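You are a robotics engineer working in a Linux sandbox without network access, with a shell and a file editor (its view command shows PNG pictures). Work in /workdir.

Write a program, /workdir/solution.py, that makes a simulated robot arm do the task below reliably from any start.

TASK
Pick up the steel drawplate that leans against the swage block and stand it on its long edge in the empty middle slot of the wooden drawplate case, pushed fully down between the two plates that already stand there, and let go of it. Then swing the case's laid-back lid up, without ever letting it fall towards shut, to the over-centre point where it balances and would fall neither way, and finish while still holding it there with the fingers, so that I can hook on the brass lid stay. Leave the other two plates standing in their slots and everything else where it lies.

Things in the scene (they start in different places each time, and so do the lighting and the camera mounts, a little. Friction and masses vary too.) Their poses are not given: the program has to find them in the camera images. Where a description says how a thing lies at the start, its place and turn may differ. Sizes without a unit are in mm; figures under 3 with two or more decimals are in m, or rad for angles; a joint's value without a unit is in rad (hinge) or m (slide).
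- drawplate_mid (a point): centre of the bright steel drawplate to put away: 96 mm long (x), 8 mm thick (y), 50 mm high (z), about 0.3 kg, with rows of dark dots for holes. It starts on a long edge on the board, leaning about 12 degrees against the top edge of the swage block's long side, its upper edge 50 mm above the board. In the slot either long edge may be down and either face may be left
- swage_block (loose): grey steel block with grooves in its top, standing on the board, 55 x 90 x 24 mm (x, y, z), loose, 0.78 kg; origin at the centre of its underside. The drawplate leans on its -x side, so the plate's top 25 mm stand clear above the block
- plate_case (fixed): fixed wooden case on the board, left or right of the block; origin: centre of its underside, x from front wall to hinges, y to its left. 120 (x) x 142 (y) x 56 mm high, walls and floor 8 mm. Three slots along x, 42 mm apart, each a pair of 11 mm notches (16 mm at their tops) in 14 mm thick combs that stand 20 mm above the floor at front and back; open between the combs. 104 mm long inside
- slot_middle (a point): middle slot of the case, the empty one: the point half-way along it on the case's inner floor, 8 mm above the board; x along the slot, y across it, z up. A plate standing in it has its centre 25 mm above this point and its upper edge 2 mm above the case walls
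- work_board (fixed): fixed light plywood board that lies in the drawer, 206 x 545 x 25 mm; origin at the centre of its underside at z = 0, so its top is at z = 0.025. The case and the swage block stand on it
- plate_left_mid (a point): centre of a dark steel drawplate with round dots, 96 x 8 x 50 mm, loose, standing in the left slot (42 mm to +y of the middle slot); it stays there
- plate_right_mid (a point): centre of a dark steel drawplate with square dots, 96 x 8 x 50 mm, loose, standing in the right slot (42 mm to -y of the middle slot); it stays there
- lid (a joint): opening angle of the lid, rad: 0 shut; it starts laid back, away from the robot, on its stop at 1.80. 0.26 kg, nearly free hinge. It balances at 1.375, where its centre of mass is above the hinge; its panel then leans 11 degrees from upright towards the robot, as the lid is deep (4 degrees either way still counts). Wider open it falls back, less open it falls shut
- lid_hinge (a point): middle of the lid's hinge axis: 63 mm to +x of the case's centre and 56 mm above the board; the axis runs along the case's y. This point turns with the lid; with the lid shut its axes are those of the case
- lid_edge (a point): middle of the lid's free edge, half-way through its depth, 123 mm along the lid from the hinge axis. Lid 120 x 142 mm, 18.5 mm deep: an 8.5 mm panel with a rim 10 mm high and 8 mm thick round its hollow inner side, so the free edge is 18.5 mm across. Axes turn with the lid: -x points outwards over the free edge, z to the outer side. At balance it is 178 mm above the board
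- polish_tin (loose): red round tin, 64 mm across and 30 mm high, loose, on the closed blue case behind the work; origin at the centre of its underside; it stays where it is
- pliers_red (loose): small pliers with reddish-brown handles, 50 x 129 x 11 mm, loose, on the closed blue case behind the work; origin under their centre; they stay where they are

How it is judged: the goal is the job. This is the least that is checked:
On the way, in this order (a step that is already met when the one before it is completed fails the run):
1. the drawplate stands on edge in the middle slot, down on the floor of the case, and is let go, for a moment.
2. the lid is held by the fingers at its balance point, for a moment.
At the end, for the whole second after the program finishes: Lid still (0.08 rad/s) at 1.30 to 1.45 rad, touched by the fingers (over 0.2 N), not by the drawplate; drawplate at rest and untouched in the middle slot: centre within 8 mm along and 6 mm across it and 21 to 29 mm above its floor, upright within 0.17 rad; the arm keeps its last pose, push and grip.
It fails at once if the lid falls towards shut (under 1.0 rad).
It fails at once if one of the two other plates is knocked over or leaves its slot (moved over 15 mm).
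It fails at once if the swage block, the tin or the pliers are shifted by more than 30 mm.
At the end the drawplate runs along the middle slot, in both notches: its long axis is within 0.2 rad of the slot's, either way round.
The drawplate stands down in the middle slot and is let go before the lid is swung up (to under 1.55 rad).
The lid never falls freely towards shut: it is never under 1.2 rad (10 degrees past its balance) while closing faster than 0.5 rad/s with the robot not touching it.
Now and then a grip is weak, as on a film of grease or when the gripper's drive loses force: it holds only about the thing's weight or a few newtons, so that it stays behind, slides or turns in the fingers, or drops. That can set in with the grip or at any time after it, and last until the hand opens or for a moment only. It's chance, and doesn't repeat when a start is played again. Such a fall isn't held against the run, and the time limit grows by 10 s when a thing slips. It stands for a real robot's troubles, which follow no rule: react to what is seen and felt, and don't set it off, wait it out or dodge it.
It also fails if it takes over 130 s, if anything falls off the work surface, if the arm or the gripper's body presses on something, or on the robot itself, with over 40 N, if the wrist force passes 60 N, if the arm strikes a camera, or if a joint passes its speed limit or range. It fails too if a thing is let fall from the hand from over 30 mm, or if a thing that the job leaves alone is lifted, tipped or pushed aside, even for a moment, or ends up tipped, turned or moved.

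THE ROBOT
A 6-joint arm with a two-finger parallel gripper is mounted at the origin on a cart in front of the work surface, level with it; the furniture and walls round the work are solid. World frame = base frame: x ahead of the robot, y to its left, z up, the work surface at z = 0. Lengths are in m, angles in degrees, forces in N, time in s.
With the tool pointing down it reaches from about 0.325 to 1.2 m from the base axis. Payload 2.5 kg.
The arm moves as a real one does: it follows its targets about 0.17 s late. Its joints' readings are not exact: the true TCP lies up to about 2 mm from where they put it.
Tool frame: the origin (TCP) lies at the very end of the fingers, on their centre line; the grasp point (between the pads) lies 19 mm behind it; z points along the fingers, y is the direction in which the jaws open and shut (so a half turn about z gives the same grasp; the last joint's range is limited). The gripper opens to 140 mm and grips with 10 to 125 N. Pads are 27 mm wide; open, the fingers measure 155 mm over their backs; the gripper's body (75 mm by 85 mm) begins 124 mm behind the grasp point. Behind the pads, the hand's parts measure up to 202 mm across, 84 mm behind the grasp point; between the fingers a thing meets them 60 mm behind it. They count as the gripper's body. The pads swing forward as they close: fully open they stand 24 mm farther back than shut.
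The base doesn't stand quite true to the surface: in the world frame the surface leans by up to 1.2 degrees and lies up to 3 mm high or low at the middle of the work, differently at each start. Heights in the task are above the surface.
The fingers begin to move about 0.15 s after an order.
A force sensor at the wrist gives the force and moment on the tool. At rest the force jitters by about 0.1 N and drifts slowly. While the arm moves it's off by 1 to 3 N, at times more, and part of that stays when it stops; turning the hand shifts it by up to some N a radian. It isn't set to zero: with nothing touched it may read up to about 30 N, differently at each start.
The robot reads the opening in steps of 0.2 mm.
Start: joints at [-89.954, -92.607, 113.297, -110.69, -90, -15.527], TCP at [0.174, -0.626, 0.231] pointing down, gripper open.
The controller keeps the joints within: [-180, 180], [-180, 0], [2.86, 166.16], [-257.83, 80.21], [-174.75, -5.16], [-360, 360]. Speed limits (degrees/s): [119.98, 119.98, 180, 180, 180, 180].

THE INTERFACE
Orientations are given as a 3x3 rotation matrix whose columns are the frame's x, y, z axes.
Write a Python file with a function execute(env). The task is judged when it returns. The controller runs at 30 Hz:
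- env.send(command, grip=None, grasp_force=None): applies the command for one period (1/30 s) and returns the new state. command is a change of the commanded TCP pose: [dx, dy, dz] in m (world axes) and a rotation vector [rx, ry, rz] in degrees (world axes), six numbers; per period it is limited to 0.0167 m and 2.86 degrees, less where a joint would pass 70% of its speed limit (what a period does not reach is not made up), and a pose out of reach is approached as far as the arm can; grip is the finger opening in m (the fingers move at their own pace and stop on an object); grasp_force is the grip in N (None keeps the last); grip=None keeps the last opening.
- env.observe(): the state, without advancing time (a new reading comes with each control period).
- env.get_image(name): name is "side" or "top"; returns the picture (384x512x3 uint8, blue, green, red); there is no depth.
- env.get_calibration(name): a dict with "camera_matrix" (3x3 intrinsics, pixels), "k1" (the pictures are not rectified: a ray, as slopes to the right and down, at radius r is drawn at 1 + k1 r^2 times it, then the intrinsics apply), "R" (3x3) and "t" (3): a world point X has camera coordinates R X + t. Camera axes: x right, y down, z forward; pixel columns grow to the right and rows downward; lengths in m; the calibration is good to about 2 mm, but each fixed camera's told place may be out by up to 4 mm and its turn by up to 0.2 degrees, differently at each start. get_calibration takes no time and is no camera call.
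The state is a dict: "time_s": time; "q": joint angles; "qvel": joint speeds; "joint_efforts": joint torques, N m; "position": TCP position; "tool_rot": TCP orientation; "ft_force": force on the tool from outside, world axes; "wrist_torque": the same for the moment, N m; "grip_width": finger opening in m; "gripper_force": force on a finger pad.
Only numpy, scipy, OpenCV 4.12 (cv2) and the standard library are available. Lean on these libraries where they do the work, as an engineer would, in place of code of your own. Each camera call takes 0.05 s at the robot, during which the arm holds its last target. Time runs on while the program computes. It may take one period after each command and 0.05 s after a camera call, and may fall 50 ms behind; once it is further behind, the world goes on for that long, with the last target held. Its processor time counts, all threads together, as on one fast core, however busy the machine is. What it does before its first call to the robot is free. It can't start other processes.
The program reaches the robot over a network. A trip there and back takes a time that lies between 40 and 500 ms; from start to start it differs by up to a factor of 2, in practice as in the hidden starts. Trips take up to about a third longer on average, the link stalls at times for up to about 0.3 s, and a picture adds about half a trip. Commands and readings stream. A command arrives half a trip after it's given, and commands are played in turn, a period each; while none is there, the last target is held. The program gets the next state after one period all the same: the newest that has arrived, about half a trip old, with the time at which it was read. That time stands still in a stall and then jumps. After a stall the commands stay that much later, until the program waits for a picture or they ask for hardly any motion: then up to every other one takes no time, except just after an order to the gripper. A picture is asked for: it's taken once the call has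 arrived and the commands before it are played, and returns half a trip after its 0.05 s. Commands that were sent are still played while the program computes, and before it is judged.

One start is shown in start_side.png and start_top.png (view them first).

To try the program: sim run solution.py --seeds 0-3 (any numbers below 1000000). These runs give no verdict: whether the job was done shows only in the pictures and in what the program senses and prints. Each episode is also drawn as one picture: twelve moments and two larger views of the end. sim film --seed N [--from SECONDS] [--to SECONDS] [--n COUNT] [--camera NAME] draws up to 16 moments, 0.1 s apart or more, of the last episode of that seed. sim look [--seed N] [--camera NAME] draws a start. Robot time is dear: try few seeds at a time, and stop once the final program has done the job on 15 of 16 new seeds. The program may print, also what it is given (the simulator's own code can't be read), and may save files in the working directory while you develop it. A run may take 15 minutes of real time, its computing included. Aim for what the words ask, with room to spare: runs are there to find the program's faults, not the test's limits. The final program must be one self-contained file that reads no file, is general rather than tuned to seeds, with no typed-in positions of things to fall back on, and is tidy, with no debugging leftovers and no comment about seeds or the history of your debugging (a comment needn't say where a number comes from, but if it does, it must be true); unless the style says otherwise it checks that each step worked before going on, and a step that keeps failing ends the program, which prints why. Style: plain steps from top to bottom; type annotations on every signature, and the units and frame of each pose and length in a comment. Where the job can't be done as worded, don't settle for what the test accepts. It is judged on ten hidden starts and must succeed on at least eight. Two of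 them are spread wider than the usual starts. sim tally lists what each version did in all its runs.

View /workdir/start_side.png

View /workdir/start_top.png

```bash
cd /workdir; ls -la; sim --help; sim run --help; sim look --help; sim film --help; nproc; python3 -c "import cv2,scipy,numpy;print(cv2.__version__,scipy.__version__,numpy.__version__)"; python3 -c "import matplotlib"
```

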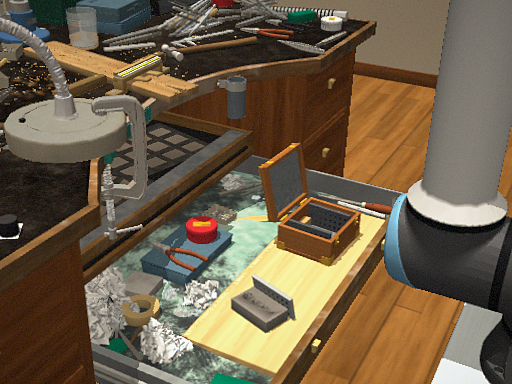

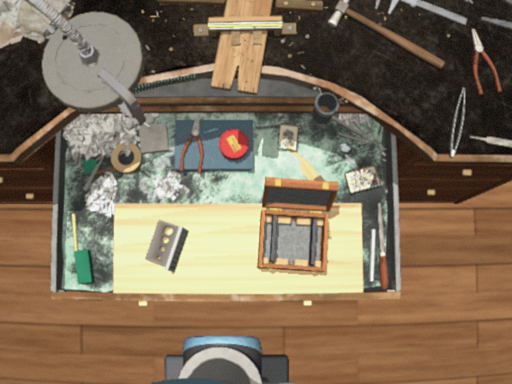

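```text
total 728
drwxr-xr-x  3 agent agent   4096 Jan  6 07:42 .
drwxr-xr-x 23 root  root    4096 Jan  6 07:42 ..
drwxr-xr-x  2 agent agent   4096 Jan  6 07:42 pics
-rw-r--r--  1 agent agent 395751 Jan  1  1970 start_side.png
-rw-r--r--  1 agent agent 335745 Jan  1  1970 start_top.png
usage: sim [-h] {run,look,film,tally} ...

positional arguments:
  {run,look,film,tally}

options:
  -h, --help            show this help message and exit
usage: sim run [-h] [--seeds SEEDS] [--film] program

positional arguments:
  program

options:
  -h, --help     show this help message and exit
  --seeds SEEDS
  --film
usage: sim look [-h] [--seed SEED] [--camera CAMERA]

options:
  -h, --help       show this help message and exit
  --seed SEED
  --camera CAMERA
usage: sim film [-h] [--seed SEED] [--from START] [--to STOP] [--n N]
                [--camera CAMERA]

options:
  -h, --help       show this help message and exit
  --seed SEED
  --from START
  --to STOP
  --n N
  --camera CAMERA
4
4.12.0 1.16.1 2.3.5
Traceback (most recent call last):
  File "<string>", line 1, in <module>
    import matplotlib
ModuleNotFoundError: No module named 'matplotlib'
```

```bash
cd /workdir; mkdir -p data; cat > probe.py <<'E'
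import numpy as np, cv2, pickle, time, os
def execute(env):
    np.set_printoptions(precision=4,suppress=True)
    s=env.observe(); print(s)
    d={}
    for n in ("side","top"):
        c=env.get_calibration(n); print(n,c, -np.array(c['R']).T@np.array(c['t']))
        d[n]=(c,[env.get_image(n) for _ in range(2)])
        print(env.observe()['time_s'])
    k=len(os.listdir('data'))
    pickle.dump(d,open(f'data/s_{time.time():.3f}_{os.getpid()}.pkl','wb'))
E
time sim run probe.py --seeds 0-1; ls data pics; sim look --seed 2; sim look --seed 2 --camera x
```

```text
seed 0: ran (4.66 s)
  peaks (forces smoothed over 0.04 s; joint_speed as a share of its limit): {'wrist_N': 0.04, 'joint_speed': 0.0}
  printed:
    {'time_s': 0.0, 'q': array([ -89.9556,  -92.6078,  113.2989, -110.6893,  -90.0003,  -15.5303]), 'qvel': array([ 0.0376, -0.0355, -0.1016, -0.0438, -0.1045,  0.0001]), 'joint_efforts': array([ -0.3258, -39.2185, -44.8995,  -4.3085,  -0.0119,   0.0084]), 'position': array([ 0.1745, -0.6261,  0.2312]), 'tool_rot': array([[ 0.2685, -0.9633, -0.    ],
           [-0.9633, -0.2685,  0.    ],
           [-0.    , -0.    , -1.    ]]), 'ft_force': array([  3.8982,   7.5762, -12.6955]), 'wrist_torque': array([ 0.26  , -0.013 ,  0.0729]), 'gripper_force': 0.0, 'grip_width': 0.13991900000000002}
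    side {'camera_matrix': array([[673.1429,   0.    , 258.9105],
           [  0.    , 673.1429, 198.6697],
           [  0.    ,   0.    ,   1.    ]]), 'k1': 0.12013122095213863, 'R': array([[-0.8889, -0.4578, -0.0186],
           [-0.2123,  0.4476, -0.8687],
           [ 0.406 , -0.7682, -0.495 ]]), 't': array([0.4565, 0.2617, 1.1399])} [-0.0014  0.9675  0.8001]
    1.425
    top {'camera_matrix': array([[665.9288,   0.    , 251.4791],
           [  0.    , 665.9288, 192.9618],
           [  0.    ,   0.    ,   1.    ]]), 'k1': -0.30787451875286104, 'R': array([[ 0.004 , -1.    , -0.0087],
           [-0.9862, -0.0025, -0.1654],
           [ 0.1654,  0.0092, -0.9862]]), 't': array([-0.0286,  0.5738,  1.3599])} [ 0.3411 -0.0397  1.4358]
    3.0917
seed 1: ran (4.61 s)
  peaks (forces smoothed over 0.04 s; joint_speed as a share of its limit): {'wrist_N': 0.03, 'joint_speed': 0.0}
  printed:
    {'time_s': 0.0, 'q': array([ -89.9541,  -92.6065,  113.2969, -110.6907,  -89.9998,  -15.5264]), 'qvel': array([ 0.0013,  0.0353, -0.108 ,  0.0002,  0.0647,  0.0711]), 'joint_efforts': array([  0.7404, -40.216 , -44.6716,  -4.2762,   0.0496,   0.0195]), 'position': array([ 0.1745, -0.6262,  0.2312]), 'tool_rot': array([[ 0.2685, -0.9633,  0.    ],
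           [-0.9633, -0.2685, -0.    ],
           [ 0.    , -0.    , -1.    ]]), 'ft_force': array([ 1.1514, -7.1628, -3.2721]), 'wrist_torque': array([ 0.0257, -0.0019,  0.0249]), 'gripper_force': 0.0, 'grip_width': 0.13991900000000002}
    side {'camera_matrix': array([[673.1429,   0.    , 258.9105],
           [  0.    , 673.1429, 198.6697],
           [  0.    ,   0.    ,   1.    ]]), 'k1': 0.12013122095213863, 'R': array([[-0.8965, -0.443 ,  0.0083],
           [-0.2324,  0.4542, -0.86  ],
           [ 0.3773, -0.7729, -0.5102]]), 't': array([0.4547, 0.2626, 1.1647])} [0.0293 0.9824 0.8164]
    1.375
    top {'camera_matrix': array([[665.9288,   0.    , 251.4791],
           [  0.    , 665.9288, 192.9618],
           [  0.    ,   0.    ,   1.    ]]), 'k1': -0.30787451875286104, 'R': array([[-0.0191, -0.9998,  0.0067],
           [-0.992 ,  0.0181, -0.125 ],
           [ 0.1248, -0.0091, -0.9921]]), 't': array([-0.0362,  0.5434,  1.3758])} [ 0.3666 -0.0336  1.4331]
    3.0583
2 run
data:
s_1799221465.723_873.pkl
s_1799221465.747_874.pkl

pics:
picture: /workdir/pics/look_1.png

real	0m13.276s
user	0m0.034s
sys	0m0.007s
refused: cameras: side, top
```

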